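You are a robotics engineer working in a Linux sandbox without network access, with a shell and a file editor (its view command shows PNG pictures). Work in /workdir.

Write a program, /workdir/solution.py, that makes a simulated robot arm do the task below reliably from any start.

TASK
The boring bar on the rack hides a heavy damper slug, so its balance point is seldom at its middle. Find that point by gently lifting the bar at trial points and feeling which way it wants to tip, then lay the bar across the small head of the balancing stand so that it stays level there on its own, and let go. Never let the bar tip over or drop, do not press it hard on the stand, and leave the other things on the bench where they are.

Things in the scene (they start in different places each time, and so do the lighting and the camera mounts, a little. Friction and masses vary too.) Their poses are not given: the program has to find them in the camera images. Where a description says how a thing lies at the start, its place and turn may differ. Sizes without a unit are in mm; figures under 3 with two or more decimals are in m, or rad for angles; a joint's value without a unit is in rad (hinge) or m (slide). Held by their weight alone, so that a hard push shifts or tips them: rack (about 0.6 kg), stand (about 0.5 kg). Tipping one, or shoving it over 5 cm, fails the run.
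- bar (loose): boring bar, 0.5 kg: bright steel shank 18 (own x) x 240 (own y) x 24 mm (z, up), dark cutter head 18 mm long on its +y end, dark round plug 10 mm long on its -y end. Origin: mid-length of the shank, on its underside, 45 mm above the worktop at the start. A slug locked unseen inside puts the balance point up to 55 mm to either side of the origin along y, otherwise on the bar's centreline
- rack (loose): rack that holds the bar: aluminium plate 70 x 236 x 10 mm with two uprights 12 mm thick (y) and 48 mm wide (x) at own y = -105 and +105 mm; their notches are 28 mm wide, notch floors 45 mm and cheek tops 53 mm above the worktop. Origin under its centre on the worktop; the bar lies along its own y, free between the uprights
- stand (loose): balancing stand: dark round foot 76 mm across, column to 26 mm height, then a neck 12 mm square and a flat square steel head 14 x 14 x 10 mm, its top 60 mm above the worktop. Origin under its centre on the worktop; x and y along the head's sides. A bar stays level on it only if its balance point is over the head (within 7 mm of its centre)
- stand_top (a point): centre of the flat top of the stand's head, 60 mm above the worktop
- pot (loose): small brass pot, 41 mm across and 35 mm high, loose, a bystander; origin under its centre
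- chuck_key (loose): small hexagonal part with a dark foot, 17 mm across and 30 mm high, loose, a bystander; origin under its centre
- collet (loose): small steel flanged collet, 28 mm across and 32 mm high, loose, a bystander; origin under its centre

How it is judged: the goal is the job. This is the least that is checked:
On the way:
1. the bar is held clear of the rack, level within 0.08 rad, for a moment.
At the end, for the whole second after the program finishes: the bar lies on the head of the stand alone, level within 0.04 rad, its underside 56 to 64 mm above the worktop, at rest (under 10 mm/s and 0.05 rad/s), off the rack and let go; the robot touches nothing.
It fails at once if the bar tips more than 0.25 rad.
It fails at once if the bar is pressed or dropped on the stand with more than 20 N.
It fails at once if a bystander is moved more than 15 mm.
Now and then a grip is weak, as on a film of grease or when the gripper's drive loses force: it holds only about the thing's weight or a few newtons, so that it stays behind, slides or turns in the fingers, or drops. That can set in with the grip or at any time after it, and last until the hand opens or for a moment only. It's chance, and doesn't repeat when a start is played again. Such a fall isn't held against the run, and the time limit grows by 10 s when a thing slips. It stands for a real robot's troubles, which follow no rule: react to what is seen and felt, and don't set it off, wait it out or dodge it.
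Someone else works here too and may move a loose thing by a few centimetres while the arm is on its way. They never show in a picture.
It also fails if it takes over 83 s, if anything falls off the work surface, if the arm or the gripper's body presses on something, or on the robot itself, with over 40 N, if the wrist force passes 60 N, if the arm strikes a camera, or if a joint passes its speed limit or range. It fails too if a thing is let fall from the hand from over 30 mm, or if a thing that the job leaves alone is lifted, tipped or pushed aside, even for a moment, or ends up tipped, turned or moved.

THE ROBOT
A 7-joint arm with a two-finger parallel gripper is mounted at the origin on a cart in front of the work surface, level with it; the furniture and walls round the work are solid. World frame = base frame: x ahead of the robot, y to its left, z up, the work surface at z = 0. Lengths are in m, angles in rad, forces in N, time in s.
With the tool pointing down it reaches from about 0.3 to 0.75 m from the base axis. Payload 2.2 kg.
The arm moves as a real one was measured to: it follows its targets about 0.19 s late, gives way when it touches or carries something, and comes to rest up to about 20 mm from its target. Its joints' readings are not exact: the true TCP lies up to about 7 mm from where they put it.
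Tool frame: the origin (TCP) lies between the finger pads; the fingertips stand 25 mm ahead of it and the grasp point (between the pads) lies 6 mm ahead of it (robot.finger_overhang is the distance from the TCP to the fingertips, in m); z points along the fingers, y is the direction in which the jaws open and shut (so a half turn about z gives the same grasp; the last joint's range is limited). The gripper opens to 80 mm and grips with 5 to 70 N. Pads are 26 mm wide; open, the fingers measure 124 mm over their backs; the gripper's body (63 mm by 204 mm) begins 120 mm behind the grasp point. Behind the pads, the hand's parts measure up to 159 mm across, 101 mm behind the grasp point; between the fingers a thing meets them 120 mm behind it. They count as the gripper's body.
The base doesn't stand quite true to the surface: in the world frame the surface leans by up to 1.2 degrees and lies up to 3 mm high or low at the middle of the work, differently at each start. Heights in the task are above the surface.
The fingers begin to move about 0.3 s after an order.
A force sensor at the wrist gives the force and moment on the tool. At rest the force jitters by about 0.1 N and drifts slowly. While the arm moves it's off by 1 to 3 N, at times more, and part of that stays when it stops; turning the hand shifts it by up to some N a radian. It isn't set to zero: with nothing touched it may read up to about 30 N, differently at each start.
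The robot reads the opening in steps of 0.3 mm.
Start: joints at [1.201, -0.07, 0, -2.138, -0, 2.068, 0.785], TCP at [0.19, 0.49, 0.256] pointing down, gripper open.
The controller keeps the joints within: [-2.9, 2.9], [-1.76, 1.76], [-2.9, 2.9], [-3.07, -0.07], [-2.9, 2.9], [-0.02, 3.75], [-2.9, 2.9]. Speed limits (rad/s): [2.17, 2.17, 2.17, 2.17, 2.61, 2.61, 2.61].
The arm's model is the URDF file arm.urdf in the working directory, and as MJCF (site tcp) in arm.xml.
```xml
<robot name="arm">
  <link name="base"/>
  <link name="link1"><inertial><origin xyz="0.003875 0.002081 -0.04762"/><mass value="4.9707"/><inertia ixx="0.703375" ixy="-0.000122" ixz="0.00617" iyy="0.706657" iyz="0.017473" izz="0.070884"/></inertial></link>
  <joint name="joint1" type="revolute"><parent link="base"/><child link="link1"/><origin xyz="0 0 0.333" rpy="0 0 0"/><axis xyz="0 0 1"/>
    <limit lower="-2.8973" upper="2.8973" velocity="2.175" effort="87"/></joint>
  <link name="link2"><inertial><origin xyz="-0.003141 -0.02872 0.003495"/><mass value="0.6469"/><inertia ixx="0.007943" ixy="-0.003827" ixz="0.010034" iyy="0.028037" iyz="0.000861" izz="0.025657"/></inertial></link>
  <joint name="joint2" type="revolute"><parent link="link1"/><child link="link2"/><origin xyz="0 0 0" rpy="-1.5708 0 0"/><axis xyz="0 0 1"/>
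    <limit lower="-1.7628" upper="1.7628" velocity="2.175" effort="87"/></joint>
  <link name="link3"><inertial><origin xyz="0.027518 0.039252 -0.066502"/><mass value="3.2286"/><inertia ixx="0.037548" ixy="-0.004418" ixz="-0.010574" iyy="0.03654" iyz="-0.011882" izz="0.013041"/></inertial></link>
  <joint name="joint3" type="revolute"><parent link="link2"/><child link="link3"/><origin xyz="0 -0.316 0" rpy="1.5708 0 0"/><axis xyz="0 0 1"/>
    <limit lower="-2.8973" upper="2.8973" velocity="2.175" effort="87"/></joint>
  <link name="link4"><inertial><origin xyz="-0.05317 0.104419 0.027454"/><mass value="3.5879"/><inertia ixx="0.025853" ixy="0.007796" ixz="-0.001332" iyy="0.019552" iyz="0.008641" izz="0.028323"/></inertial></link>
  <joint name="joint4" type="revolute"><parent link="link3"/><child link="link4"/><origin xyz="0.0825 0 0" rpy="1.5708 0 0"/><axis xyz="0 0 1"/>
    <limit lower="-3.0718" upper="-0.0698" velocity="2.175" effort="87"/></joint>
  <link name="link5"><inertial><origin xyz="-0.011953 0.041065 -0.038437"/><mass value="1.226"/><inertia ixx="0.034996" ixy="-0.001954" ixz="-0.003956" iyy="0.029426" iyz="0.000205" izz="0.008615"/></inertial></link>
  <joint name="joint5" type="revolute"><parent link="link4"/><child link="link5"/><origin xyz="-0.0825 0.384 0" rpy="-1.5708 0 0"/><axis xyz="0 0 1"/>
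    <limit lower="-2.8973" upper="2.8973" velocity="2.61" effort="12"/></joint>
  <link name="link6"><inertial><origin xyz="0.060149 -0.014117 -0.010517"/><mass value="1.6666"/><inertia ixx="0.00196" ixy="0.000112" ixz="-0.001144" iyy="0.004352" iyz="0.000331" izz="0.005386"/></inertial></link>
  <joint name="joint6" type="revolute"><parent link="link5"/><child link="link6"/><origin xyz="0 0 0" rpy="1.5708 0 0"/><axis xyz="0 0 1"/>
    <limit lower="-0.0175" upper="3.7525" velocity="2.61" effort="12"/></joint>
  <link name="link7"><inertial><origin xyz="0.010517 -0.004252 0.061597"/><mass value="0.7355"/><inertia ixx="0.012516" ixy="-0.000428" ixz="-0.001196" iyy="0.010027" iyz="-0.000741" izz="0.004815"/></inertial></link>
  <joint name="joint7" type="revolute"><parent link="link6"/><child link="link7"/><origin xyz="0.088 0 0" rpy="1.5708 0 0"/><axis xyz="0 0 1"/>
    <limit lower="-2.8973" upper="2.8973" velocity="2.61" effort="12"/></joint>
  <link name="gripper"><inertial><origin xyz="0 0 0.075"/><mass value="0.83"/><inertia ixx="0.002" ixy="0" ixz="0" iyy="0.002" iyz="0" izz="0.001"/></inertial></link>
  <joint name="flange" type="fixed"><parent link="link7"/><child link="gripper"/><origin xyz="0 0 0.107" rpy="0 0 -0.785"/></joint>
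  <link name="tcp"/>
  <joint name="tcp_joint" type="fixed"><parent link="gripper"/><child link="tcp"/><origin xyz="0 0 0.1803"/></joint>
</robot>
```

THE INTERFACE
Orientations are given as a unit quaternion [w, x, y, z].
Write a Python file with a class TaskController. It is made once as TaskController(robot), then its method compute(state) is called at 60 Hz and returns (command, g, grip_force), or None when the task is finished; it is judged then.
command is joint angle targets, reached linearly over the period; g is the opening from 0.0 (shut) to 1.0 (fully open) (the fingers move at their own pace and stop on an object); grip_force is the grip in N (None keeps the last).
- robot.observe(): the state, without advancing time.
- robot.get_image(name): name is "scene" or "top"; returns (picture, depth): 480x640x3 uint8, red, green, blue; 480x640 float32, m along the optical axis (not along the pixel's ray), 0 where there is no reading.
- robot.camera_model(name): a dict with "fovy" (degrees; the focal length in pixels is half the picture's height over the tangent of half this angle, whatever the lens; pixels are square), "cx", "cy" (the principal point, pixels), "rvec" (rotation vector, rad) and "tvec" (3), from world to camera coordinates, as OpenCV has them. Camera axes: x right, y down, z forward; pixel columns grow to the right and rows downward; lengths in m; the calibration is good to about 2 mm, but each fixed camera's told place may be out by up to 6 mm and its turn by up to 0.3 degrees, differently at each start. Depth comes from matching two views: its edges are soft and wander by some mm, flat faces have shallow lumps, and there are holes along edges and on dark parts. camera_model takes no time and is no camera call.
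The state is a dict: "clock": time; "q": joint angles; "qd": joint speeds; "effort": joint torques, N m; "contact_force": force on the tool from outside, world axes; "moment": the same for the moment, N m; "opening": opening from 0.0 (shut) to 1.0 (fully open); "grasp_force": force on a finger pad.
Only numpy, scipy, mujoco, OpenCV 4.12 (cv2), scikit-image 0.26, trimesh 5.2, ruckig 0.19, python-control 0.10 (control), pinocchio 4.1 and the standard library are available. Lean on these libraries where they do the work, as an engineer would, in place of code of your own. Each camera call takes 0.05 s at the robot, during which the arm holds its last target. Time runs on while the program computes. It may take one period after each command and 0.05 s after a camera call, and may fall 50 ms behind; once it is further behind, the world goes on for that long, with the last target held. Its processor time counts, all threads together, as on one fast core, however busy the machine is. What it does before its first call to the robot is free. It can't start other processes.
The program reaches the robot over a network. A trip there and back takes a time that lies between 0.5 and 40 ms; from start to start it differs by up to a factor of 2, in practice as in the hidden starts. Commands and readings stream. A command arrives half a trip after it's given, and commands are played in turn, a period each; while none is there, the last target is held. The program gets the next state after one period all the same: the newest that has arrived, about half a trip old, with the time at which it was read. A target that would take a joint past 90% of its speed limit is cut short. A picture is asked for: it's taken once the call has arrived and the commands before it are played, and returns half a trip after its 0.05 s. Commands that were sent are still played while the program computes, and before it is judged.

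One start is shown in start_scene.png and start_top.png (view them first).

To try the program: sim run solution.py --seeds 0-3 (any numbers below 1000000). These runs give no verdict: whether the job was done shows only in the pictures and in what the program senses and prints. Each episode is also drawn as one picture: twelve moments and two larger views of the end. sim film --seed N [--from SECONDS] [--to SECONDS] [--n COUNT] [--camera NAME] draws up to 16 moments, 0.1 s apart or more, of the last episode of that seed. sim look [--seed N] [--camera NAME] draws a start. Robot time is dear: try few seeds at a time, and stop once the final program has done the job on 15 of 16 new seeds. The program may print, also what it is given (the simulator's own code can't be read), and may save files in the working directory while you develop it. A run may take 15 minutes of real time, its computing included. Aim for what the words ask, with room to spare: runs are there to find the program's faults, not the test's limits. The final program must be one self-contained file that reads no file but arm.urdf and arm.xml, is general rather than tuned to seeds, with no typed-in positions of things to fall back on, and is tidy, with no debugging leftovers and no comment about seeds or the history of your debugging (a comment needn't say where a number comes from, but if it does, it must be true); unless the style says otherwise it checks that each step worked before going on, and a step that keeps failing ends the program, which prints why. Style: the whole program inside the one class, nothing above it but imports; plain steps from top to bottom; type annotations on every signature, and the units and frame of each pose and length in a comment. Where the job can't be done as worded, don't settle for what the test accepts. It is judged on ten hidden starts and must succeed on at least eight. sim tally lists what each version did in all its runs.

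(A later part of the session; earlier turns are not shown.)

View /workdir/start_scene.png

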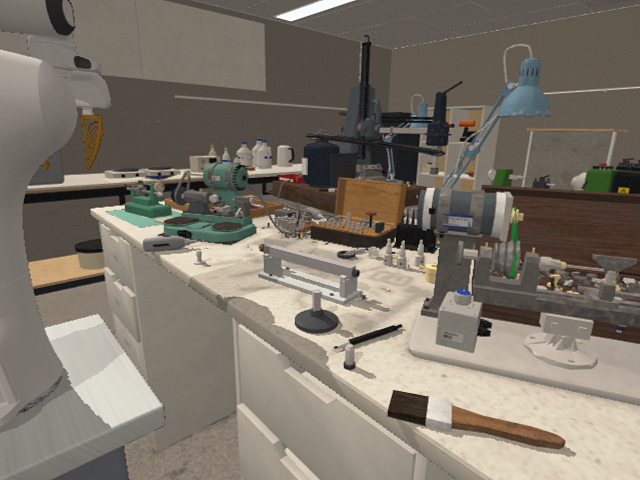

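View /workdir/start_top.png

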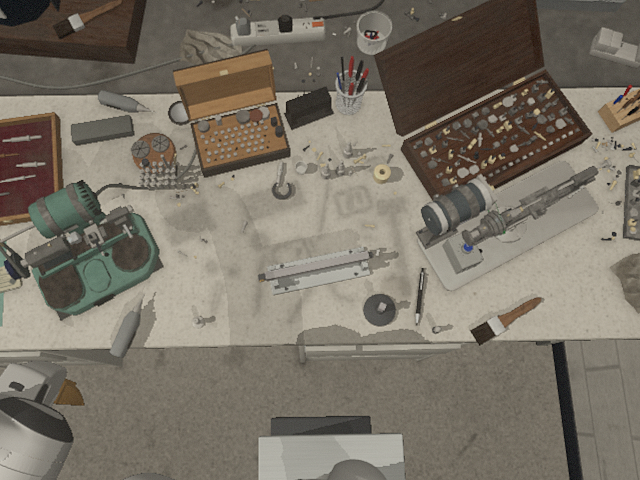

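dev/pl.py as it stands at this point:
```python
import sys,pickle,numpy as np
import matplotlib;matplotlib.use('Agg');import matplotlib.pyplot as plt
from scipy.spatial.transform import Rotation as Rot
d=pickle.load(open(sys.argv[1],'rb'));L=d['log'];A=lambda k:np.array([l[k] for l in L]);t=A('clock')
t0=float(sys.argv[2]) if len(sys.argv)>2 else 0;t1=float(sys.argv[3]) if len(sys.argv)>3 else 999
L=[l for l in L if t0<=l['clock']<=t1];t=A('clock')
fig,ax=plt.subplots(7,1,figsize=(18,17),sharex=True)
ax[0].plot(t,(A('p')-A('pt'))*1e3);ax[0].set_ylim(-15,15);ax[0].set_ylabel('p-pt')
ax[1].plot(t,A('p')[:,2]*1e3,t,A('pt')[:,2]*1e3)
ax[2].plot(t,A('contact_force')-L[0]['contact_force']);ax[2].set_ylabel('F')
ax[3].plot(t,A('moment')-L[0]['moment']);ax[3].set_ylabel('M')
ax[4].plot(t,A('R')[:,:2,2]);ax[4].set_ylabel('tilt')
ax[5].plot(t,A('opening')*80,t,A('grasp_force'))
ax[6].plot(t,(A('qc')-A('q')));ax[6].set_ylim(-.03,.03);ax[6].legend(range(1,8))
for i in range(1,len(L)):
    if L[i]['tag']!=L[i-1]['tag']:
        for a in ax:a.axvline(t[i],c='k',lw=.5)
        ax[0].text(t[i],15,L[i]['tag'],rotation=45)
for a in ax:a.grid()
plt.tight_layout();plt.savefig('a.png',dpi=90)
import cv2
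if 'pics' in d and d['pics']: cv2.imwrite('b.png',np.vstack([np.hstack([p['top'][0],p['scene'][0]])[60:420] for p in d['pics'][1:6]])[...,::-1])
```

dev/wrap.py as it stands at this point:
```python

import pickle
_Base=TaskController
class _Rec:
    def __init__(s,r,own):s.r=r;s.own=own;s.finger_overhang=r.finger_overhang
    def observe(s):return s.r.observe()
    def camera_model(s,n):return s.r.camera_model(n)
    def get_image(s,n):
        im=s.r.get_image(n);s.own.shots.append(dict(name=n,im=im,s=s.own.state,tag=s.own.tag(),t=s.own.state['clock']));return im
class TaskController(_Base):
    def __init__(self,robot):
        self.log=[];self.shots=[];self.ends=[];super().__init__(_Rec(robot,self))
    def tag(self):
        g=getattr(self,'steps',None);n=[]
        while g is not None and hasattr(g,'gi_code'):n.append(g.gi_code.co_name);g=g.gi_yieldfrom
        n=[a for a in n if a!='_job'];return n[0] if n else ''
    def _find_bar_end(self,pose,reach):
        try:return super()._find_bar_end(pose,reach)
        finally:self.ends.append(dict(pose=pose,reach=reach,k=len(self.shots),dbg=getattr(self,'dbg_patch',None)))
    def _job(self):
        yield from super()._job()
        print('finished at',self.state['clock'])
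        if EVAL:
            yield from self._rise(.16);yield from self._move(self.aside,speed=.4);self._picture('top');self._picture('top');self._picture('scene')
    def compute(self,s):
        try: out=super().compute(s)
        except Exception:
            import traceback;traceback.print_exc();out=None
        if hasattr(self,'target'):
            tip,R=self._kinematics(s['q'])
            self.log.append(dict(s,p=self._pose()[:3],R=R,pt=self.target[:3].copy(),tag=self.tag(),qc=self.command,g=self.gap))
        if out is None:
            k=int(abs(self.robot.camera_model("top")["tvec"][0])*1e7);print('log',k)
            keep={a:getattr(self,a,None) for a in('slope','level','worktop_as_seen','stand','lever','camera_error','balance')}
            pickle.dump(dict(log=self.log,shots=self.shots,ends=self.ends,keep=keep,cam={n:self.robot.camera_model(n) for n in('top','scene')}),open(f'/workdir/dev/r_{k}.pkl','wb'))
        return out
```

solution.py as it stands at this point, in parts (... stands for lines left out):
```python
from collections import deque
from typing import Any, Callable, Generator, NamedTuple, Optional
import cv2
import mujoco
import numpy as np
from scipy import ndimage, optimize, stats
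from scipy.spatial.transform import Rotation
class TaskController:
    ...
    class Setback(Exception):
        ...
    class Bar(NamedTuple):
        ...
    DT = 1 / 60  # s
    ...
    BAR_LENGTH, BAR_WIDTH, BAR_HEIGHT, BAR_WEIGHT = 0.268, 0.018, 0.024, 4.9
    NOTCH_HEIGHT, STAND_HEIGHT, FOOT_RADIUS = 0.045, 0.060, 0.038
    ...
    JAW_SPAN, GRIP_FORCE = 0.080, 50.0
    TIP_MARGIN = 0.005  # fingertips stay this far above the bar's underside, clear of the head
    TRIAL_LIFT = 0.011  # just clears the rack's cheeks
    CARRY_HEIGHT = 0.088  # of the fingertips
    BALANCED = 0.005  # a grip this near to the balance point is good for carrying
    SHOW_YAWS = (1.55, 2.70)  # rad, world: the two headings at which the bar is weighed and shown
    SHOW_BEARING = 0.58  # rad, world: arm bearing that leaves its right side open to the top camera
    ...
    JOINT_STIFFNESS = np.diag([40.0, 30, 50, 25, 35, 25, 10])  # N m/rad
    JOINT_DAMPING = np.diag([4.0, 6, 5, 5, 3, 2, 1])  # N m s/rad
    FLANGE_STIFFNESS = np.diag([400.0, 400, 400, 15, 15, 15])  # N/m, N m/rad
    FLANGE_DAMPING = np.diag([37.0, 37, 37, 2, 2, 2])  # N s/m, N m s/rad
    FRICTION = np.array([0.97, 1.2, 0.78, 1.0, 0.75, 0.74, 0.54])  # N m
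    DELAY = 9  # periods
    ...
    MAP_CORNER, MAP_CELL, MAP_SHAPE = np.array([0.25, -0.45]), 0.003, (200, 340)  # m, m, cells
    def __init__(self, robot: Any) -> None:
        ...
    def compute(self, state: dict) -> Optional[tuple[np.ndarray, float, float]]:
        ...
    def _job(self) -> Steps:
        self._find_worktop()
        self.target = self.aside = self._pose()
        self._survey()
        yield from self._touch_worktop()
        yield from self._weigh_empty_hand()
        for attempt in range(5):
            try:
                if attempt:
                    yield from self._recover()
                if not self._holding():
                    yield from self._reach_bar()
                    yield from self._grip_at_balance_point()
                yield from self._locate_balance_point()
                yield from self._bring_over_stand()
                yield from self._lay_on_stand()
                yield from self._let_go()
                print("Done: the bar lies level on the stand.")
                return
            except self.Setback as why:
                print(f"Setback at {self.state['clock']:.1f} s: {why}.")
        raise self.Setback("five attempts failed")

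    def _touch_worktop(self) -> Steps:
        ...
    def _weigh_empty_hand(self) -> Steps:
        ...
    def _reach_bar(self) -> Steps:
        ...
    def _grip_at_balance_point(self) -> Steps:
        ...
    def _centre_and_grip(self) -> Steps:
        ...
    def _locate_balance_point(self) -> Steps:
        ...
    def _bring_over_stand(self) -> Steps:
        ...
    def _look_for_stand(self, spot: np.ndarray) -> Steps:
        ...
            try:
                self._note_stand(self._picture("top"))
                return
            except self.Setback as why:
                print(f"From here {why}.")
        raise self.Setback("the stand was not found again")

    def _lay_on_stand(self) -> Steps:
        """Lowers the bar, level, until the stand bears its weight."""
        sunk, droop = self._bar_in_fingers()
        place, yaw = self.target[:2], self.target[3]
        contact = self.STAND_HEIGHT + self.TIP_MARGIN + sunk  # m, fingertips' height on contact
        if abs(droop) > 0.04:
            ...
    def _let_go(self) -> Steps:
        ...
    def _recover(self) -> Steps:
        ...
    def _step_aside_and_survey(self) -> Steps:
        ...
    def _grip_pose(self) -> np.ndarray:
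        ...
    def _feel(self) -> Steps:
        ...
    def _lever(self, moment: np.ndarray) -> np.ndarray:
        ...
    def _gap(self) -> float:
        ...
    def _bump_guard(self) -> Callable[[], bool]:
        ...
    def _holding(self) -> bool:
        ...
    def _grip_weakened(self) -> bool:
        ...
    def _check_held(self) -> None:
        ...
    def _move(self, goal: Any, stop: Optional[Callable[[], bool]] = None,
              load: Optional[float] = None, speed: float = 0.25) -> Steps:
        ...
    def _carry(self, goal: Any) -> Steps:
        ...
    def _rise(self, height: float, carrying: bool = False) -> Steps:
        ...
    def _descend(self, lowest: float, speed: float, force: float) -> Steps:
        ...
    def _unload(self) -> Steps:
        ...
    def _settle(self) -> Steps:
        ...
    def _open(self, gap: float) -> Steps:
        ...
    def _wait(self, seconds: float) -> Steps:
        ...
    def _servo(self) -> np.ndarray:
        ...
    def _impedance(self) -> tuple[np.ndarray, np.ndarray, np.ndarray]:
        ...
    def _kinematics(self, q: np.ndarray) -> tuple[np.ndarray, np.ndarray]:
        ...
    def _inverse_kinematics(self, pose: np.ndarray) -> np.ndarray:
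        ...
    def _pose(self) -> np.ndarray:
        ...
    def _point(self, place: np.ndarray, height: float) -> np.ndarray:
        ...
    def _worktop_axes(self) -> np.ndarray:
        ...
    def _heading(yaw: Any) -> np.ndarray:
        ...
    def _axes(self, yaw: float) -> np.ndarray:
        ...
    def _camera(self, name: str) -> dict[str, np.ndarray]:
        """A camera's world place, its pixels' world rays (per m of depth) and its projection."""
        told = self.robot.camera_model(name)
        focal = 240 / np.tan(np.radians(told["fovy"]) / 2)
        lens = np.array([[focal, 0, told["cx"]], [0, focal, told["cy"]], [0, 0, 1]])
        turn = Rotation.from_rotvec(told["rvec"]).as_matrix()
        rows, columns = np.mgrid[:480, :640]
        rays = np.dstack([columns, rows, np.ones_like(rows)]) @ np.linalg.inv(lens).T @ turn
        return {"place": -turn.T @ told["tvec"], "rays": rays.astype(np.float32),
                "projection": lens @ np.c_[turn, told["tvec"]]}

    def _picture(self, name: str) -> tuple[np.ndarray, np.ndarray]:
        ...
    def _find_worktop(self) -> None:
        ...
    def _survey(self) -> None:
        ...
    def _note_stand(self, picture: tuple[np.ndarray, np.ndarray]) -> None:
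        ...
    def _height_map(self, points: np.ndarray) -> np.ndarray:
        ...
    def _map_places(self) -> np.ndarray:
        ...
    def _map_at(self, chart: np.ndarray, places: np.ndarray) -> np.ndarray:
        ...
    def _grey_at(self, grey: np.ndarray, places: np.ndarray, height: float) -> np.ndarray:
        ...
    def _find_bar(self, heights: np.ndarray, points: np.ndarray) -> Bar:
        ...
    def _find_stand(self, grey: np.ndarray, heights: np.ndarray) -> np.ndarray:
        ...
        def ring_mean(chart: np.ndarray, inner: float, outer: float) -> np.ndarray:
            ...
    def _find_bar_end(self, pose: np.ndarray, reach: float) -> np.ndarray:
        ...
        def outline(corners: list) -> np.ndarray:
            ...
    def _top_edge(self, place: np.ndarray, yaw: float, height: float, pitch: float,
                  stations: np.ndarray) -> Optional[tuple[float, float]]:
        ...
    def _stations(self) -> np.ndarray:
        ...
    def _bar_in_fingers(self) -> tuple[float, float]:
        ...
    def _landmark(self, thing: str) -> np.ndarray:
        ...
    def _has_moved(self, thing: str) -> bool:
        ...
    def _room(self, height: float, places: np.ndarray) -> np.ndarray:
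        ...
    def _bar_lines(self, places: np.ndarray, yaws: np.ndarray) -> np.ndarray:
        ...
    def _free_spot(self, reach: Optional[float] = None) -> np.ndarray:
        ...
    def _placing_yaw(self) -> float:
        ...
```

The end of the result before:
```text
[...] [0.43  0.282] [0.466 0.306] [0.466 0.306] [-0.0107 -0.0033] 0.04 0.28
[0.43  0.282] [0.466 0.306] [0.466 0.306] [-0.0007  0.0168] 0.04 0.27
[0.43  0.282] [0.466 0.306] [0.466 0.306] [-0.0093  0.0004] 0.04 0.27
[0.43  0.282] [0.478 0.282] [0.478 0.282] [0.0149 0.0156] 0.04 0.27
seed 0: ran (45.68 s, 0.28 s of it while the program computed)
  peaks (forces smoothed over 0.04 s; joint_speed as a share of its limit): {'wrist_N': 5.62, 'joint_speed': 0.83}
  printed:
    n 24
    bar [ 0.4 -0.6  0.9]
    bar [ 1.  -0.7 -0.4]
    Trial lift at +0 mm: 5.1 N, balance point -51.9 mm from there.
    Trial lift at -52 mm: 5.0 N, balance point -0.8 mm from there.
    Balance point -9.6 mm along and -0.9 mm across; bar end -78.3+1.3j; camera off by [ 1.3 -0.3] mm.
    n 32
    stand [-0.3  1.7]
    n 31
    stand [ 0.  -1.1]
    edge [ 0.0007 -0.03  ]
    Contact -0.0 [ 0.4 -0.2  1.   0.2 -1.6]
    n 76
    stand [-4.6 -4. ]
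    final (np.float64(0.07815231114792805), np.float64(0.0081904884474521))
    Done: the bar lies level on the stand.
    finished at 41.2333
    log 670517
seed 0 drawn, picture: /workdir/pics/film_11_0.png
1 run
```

```bash
cd /workdir/dev; python pl.py r_670517.pkl; cat > ev.py <<'E'
import sys,pickle,numpy as np,cv2,os,glob
os.chdir('/workdir');sys.path.insert(0,'.')
from solution import TaskController as T
np.set_printoptions(precision=1,suppress=True,linewidth=170)
class R:
    finger_overhang=.025
    def __init__(s,d):s.d=d;s.im=None
    def observe(s):return s.d['log'][0]
    def camera_model(s,n):return s.d['cam'][n]
    def get_image(s,n):return s.im
def load(k):
    d=pickle.load(open(f'dev/r_{k}.pkl','rb'));r=R(d);c=T(r)
    for a,v in d['keep'].items():setattr(c,a,v)
    return d,r,c
def pic(dbg):
    patch,reg,best,f=dbg;im=cv2.cvtColor(np.clip(np.exp(patch),0,255).astype(np.uint8),cv2.COLOR_GRAY2BGR);im=cv2.resize(im,None,fx=2,fy=2)
    for m,col in zip(reg[:3],[(0,255,0),(0,0,255),(255,128,0)]):
        cs=cv2.findContours(cv2.resize(m.astype(np.uint8),None,fx=2,fy=2,interpolation=0),cv2.RETR_LIST,cv2.CHAIN_APPROX_NONE,offset=(int(best[1]*2),int(best[0]*2)))[0];cv2.drawContours(im,cs,-1,col,1)
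    cv2.putText(im,f'{f:.2f}',(5,20),0,.6,(0,0,255),2);return im
if __name__=='__main__':
  rows=[]
  for k in sys.argv[1:]:
    d,r,c=load(k);ims=[pic(e['dbg']) for e in d['ends'][-2:]]
    while len(ims)<2:ims.append(np.zeros((322,322,3),np.uint8))
    top=[s for s in d['shots'] if s['name']=='top'][-1];sc=[s for s in d['shots'] if s['name']=='scene'][-1]
    g=cv2.cvtColor(top['im'][0],cv2.COLOR_RGB2GRAY).astype(np.float32)
    L=[l for l in d['log'] if l['tag']=='_lay_on_stand']
    if L:
        Rm=L[-1]['R'];yaw=np.arctan2(Rm[1,0],Rm[0,0]);ax=c._axes(yaw)
        grid=(np.dstack(np.indices((322,644)))-[161,322])[...,::-1]*.0006
        v=cv2.cvtColor(c._grey_at(g,c.stand+grid@ax,.084).astype(np.uint8),cv2.COLOR_GRAY2BGR);cv2.circle(v,(322,161),2,(0,0,255),-1)
        r.im=top['im'];e=d['ends'][-1]
        try:
            P=np.r_[c.stand,.065,yaw,0];a=c._find_bar_end(P,e['reach']);b=c._find_bar_end(P+[0,0,0,np.pi,0],.268-e['reach'])
            a,b=(a-c.stand)@ax.T,(b-c.stand)@ax.T
            r.im=d['shots'][e['k']-1]['im'];E=(c._find_bar_end(e['pose'],e['reach'])-e['pose'][:2]-c.camera_error)@c._axes(e['pose'][3]).T
            print(k,'across at head',(a[1]+(b[1]-a[1])*(-a[0])/(b[0]-a[0]))*1e3,'along err',(a[0]-E[0]+c.lever[0])*1e3,'len',(b[0]-a[0])*1e3,'ends',a*1e3,b*1e3)
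        except Exception as x:print(k,x)
    else:v=np.zeros((322,644,3),np.uint8)
    p=c.cameras['scene']['projection']@np.r_[c.stand,.05,1];u0,v0=(p[:2]/p[2]).astype(int)
    ims+=[v,cv2.resize(sc['im'][0][v0-40:v0+40,u0-70:u0+70,::-1],(563,322),interpolation=cv2.INTER_CUBIC)];rows.append(np.hstack(ims))
  cv2.imwrite('dev/b.png',np.vstack(rows))
E
python ev.py 670517
```

View /workdir/dev/a.png

View /workdir/dev/b.png

```text
670517 across at head 0.300944534970931 along err 1.5805409635159269 len 240.0 ends [-67.1   1. ] [172.9  -1.5]
```

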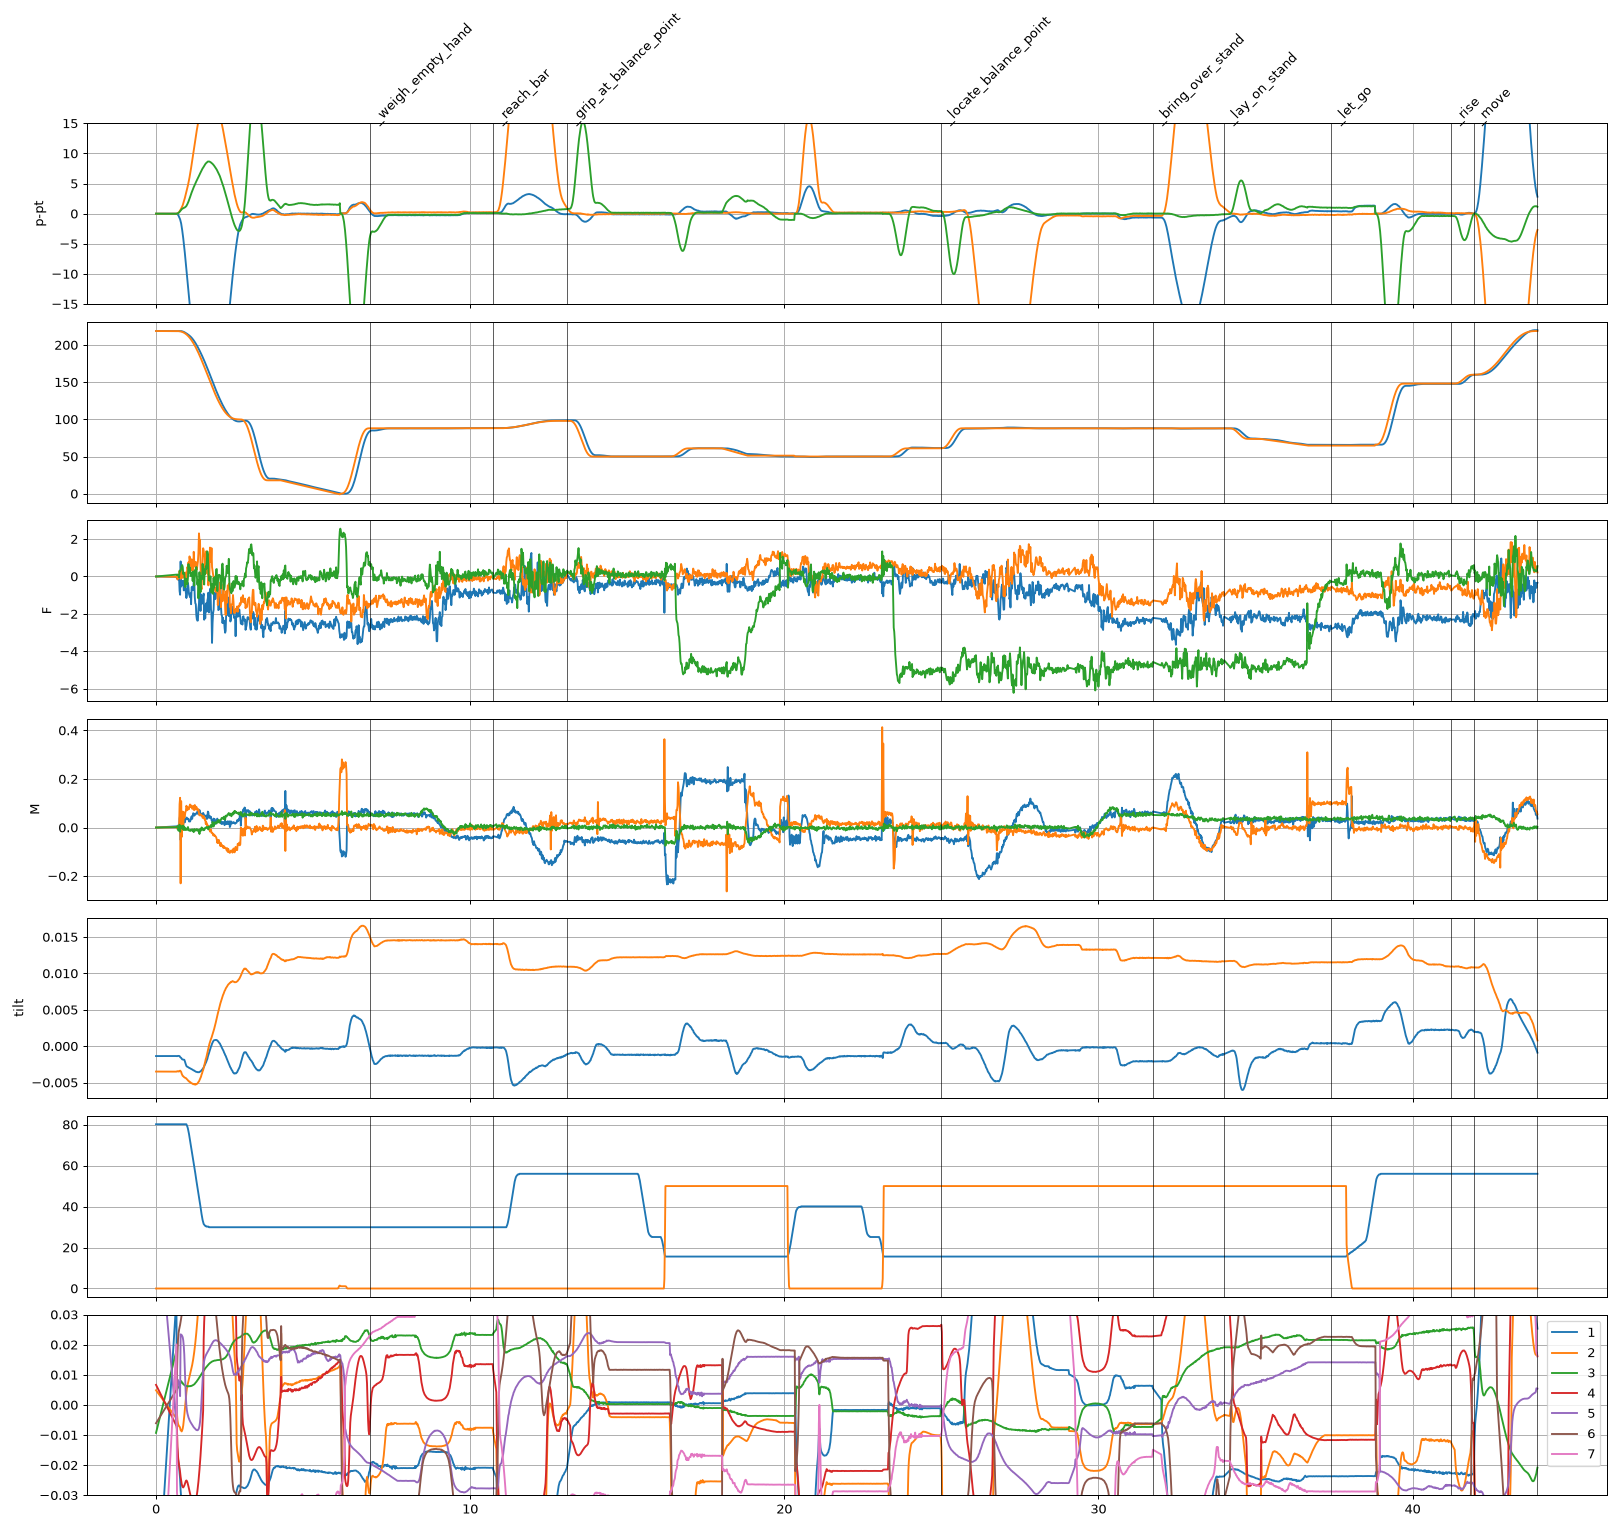

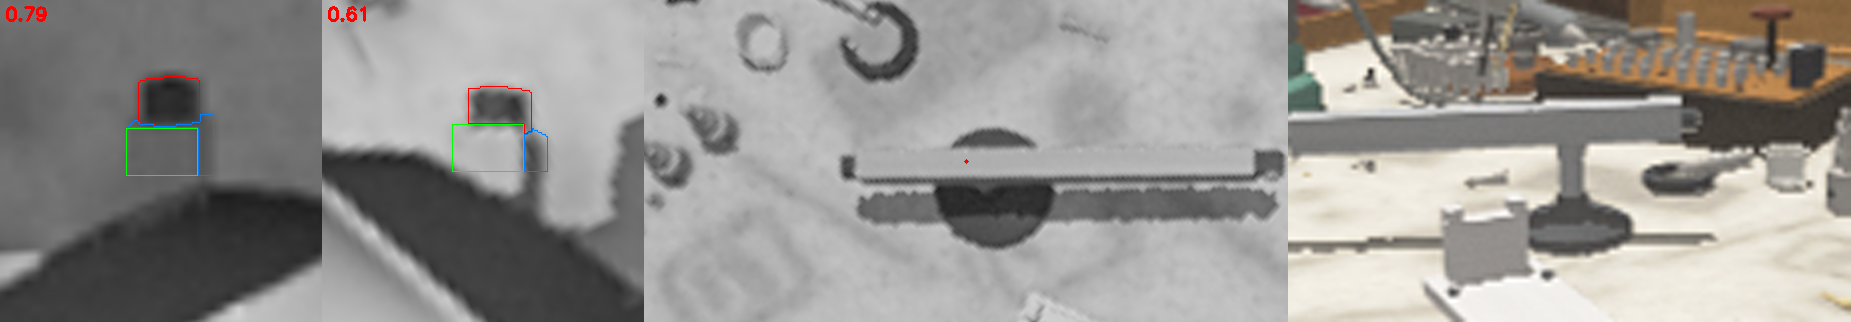

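```bash
cd /workdir/dev; cat > mo.py <<'E'
from ev import *
for k in sys.argv[1:]:
    d,r,c=load(k);L=d['log'];print(k,'slope',c.slope*1e3,'lever',c.lever*1e3)
    segs=[];cur=[]
    for a,b in zip(L,L[1:]):
        if np.abs(b['qd']).max()<.008 and abs(a['opening']-b['opening'])<.002 and b['tag']==a['tag']:cur.append(b)
        else:
            if len(cur)>20:segs.append(cur[6:])
            cur=[]
    for s in segs:
        held=s[0]['grasp_force']>10;tip,tool=c._kinematics(s[-1]['q']);w=c.data.body('link7').xpos;dn=-c._worktop_axes()[:,2]
        W=[(c.data.body(n).xipos,9.81*c.model.body(n).mass[0]) for n in('link7','gripper')]+[(tip-tool[:,2]*.007,4.9*held)]
        M=np.mean([l['moment'] for l in s],0)-sum(np.cross(p-w,m*dn) for p,m in W);F=np.mean([l['contact_force'] for l in s],0)
        print(f"{s[0]['clock']:.1f} {len(s):3d} {s[0]['tag'][:14]:14} {int(held)} yaw {np.arctan2(tool[1,0],tool[0,0]):.2f} z {s[0]['p'][2]*1e3:.0f}",np.array([M[1],-M[0],M[2]])/4.9*1e3,np.round(F,2).tolist())
E
python mo.py 670517
```

```text
670517 slope [-0.7 12.7] lever [-9.6 -0.9]
7.5  58 _weigh_empty_h 0 yaw 2.70 z 88 [-39.1 -60.5  -6.4] [1.59, 5.95, -12.43]
10.3  27 _weigh_empty_h 0 yaw 1.55 z 88 [-55.6 -43.6 -16.5] [3.08, 7.24, -12.09]
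14.6  48 _grip_at_balan 0 yaw 1.29 z 50 [-53.3 -37.1 -16.9] [3.51, 7.38, -12.18]
16.3  17 _grip_at_balan 1 yaw 1.29 z 50 [-49.8 -11.5 -28.4] [3.36, 6.96, -12.46]
17.4  46 _grip_at_balan 1 yaw 1.29 z 61 [-72.7 -88.1 -17. ] [3.57, 7.42, -17.3]
19.9  16 _grip_at_balan 1 yaw 1.29 z 50 [-36.9 -51.1 -18.1] [3.51, 8.43, -11.6]
21.7  48 _grip_at_balan 0 yaw 1.29 z 50 [-54.9 -39.5 -18.1] [3.77, 7.84, -12.32]
23.3  19 _grip_at_balan 1 yaw 1.29 z 50 [-58.3 -47.3 -17.4] [3.79, 8.05, -13.48]
24.3  42 _grip_at_balan 1 yaw 1.29 z 62 [-57.5 -39.5 -17.4] [3.73, 7.61, -17.35]
28.5  45 _locate_balanc 1 yaw 1.55 z 88 [-61.4 -50.2 -17.5] [3.31, 7.56, -17.24]
31.3  24 _locate_balanc 1 yaw 2.70 z 88 [-36.9 -60.6  -6.3] [1.53, 5.93, -17.01]
36.8  35 _lay_on_stand  1 yaw 2.42 z 66 [-20.9 -56.8 -10.3] [1.19, 6.71, -13.49]
37.6  17 _let_go        1 yaw 2.42 z 66 [-20.8 -55.9 -10. ] [1.15, 6.61, -12.6]
40.6  36 _let_go        0 yaw 2.42 z 148 [-41.4 -57.8 -10.5] [1.59, 6.73, -12.16]
```

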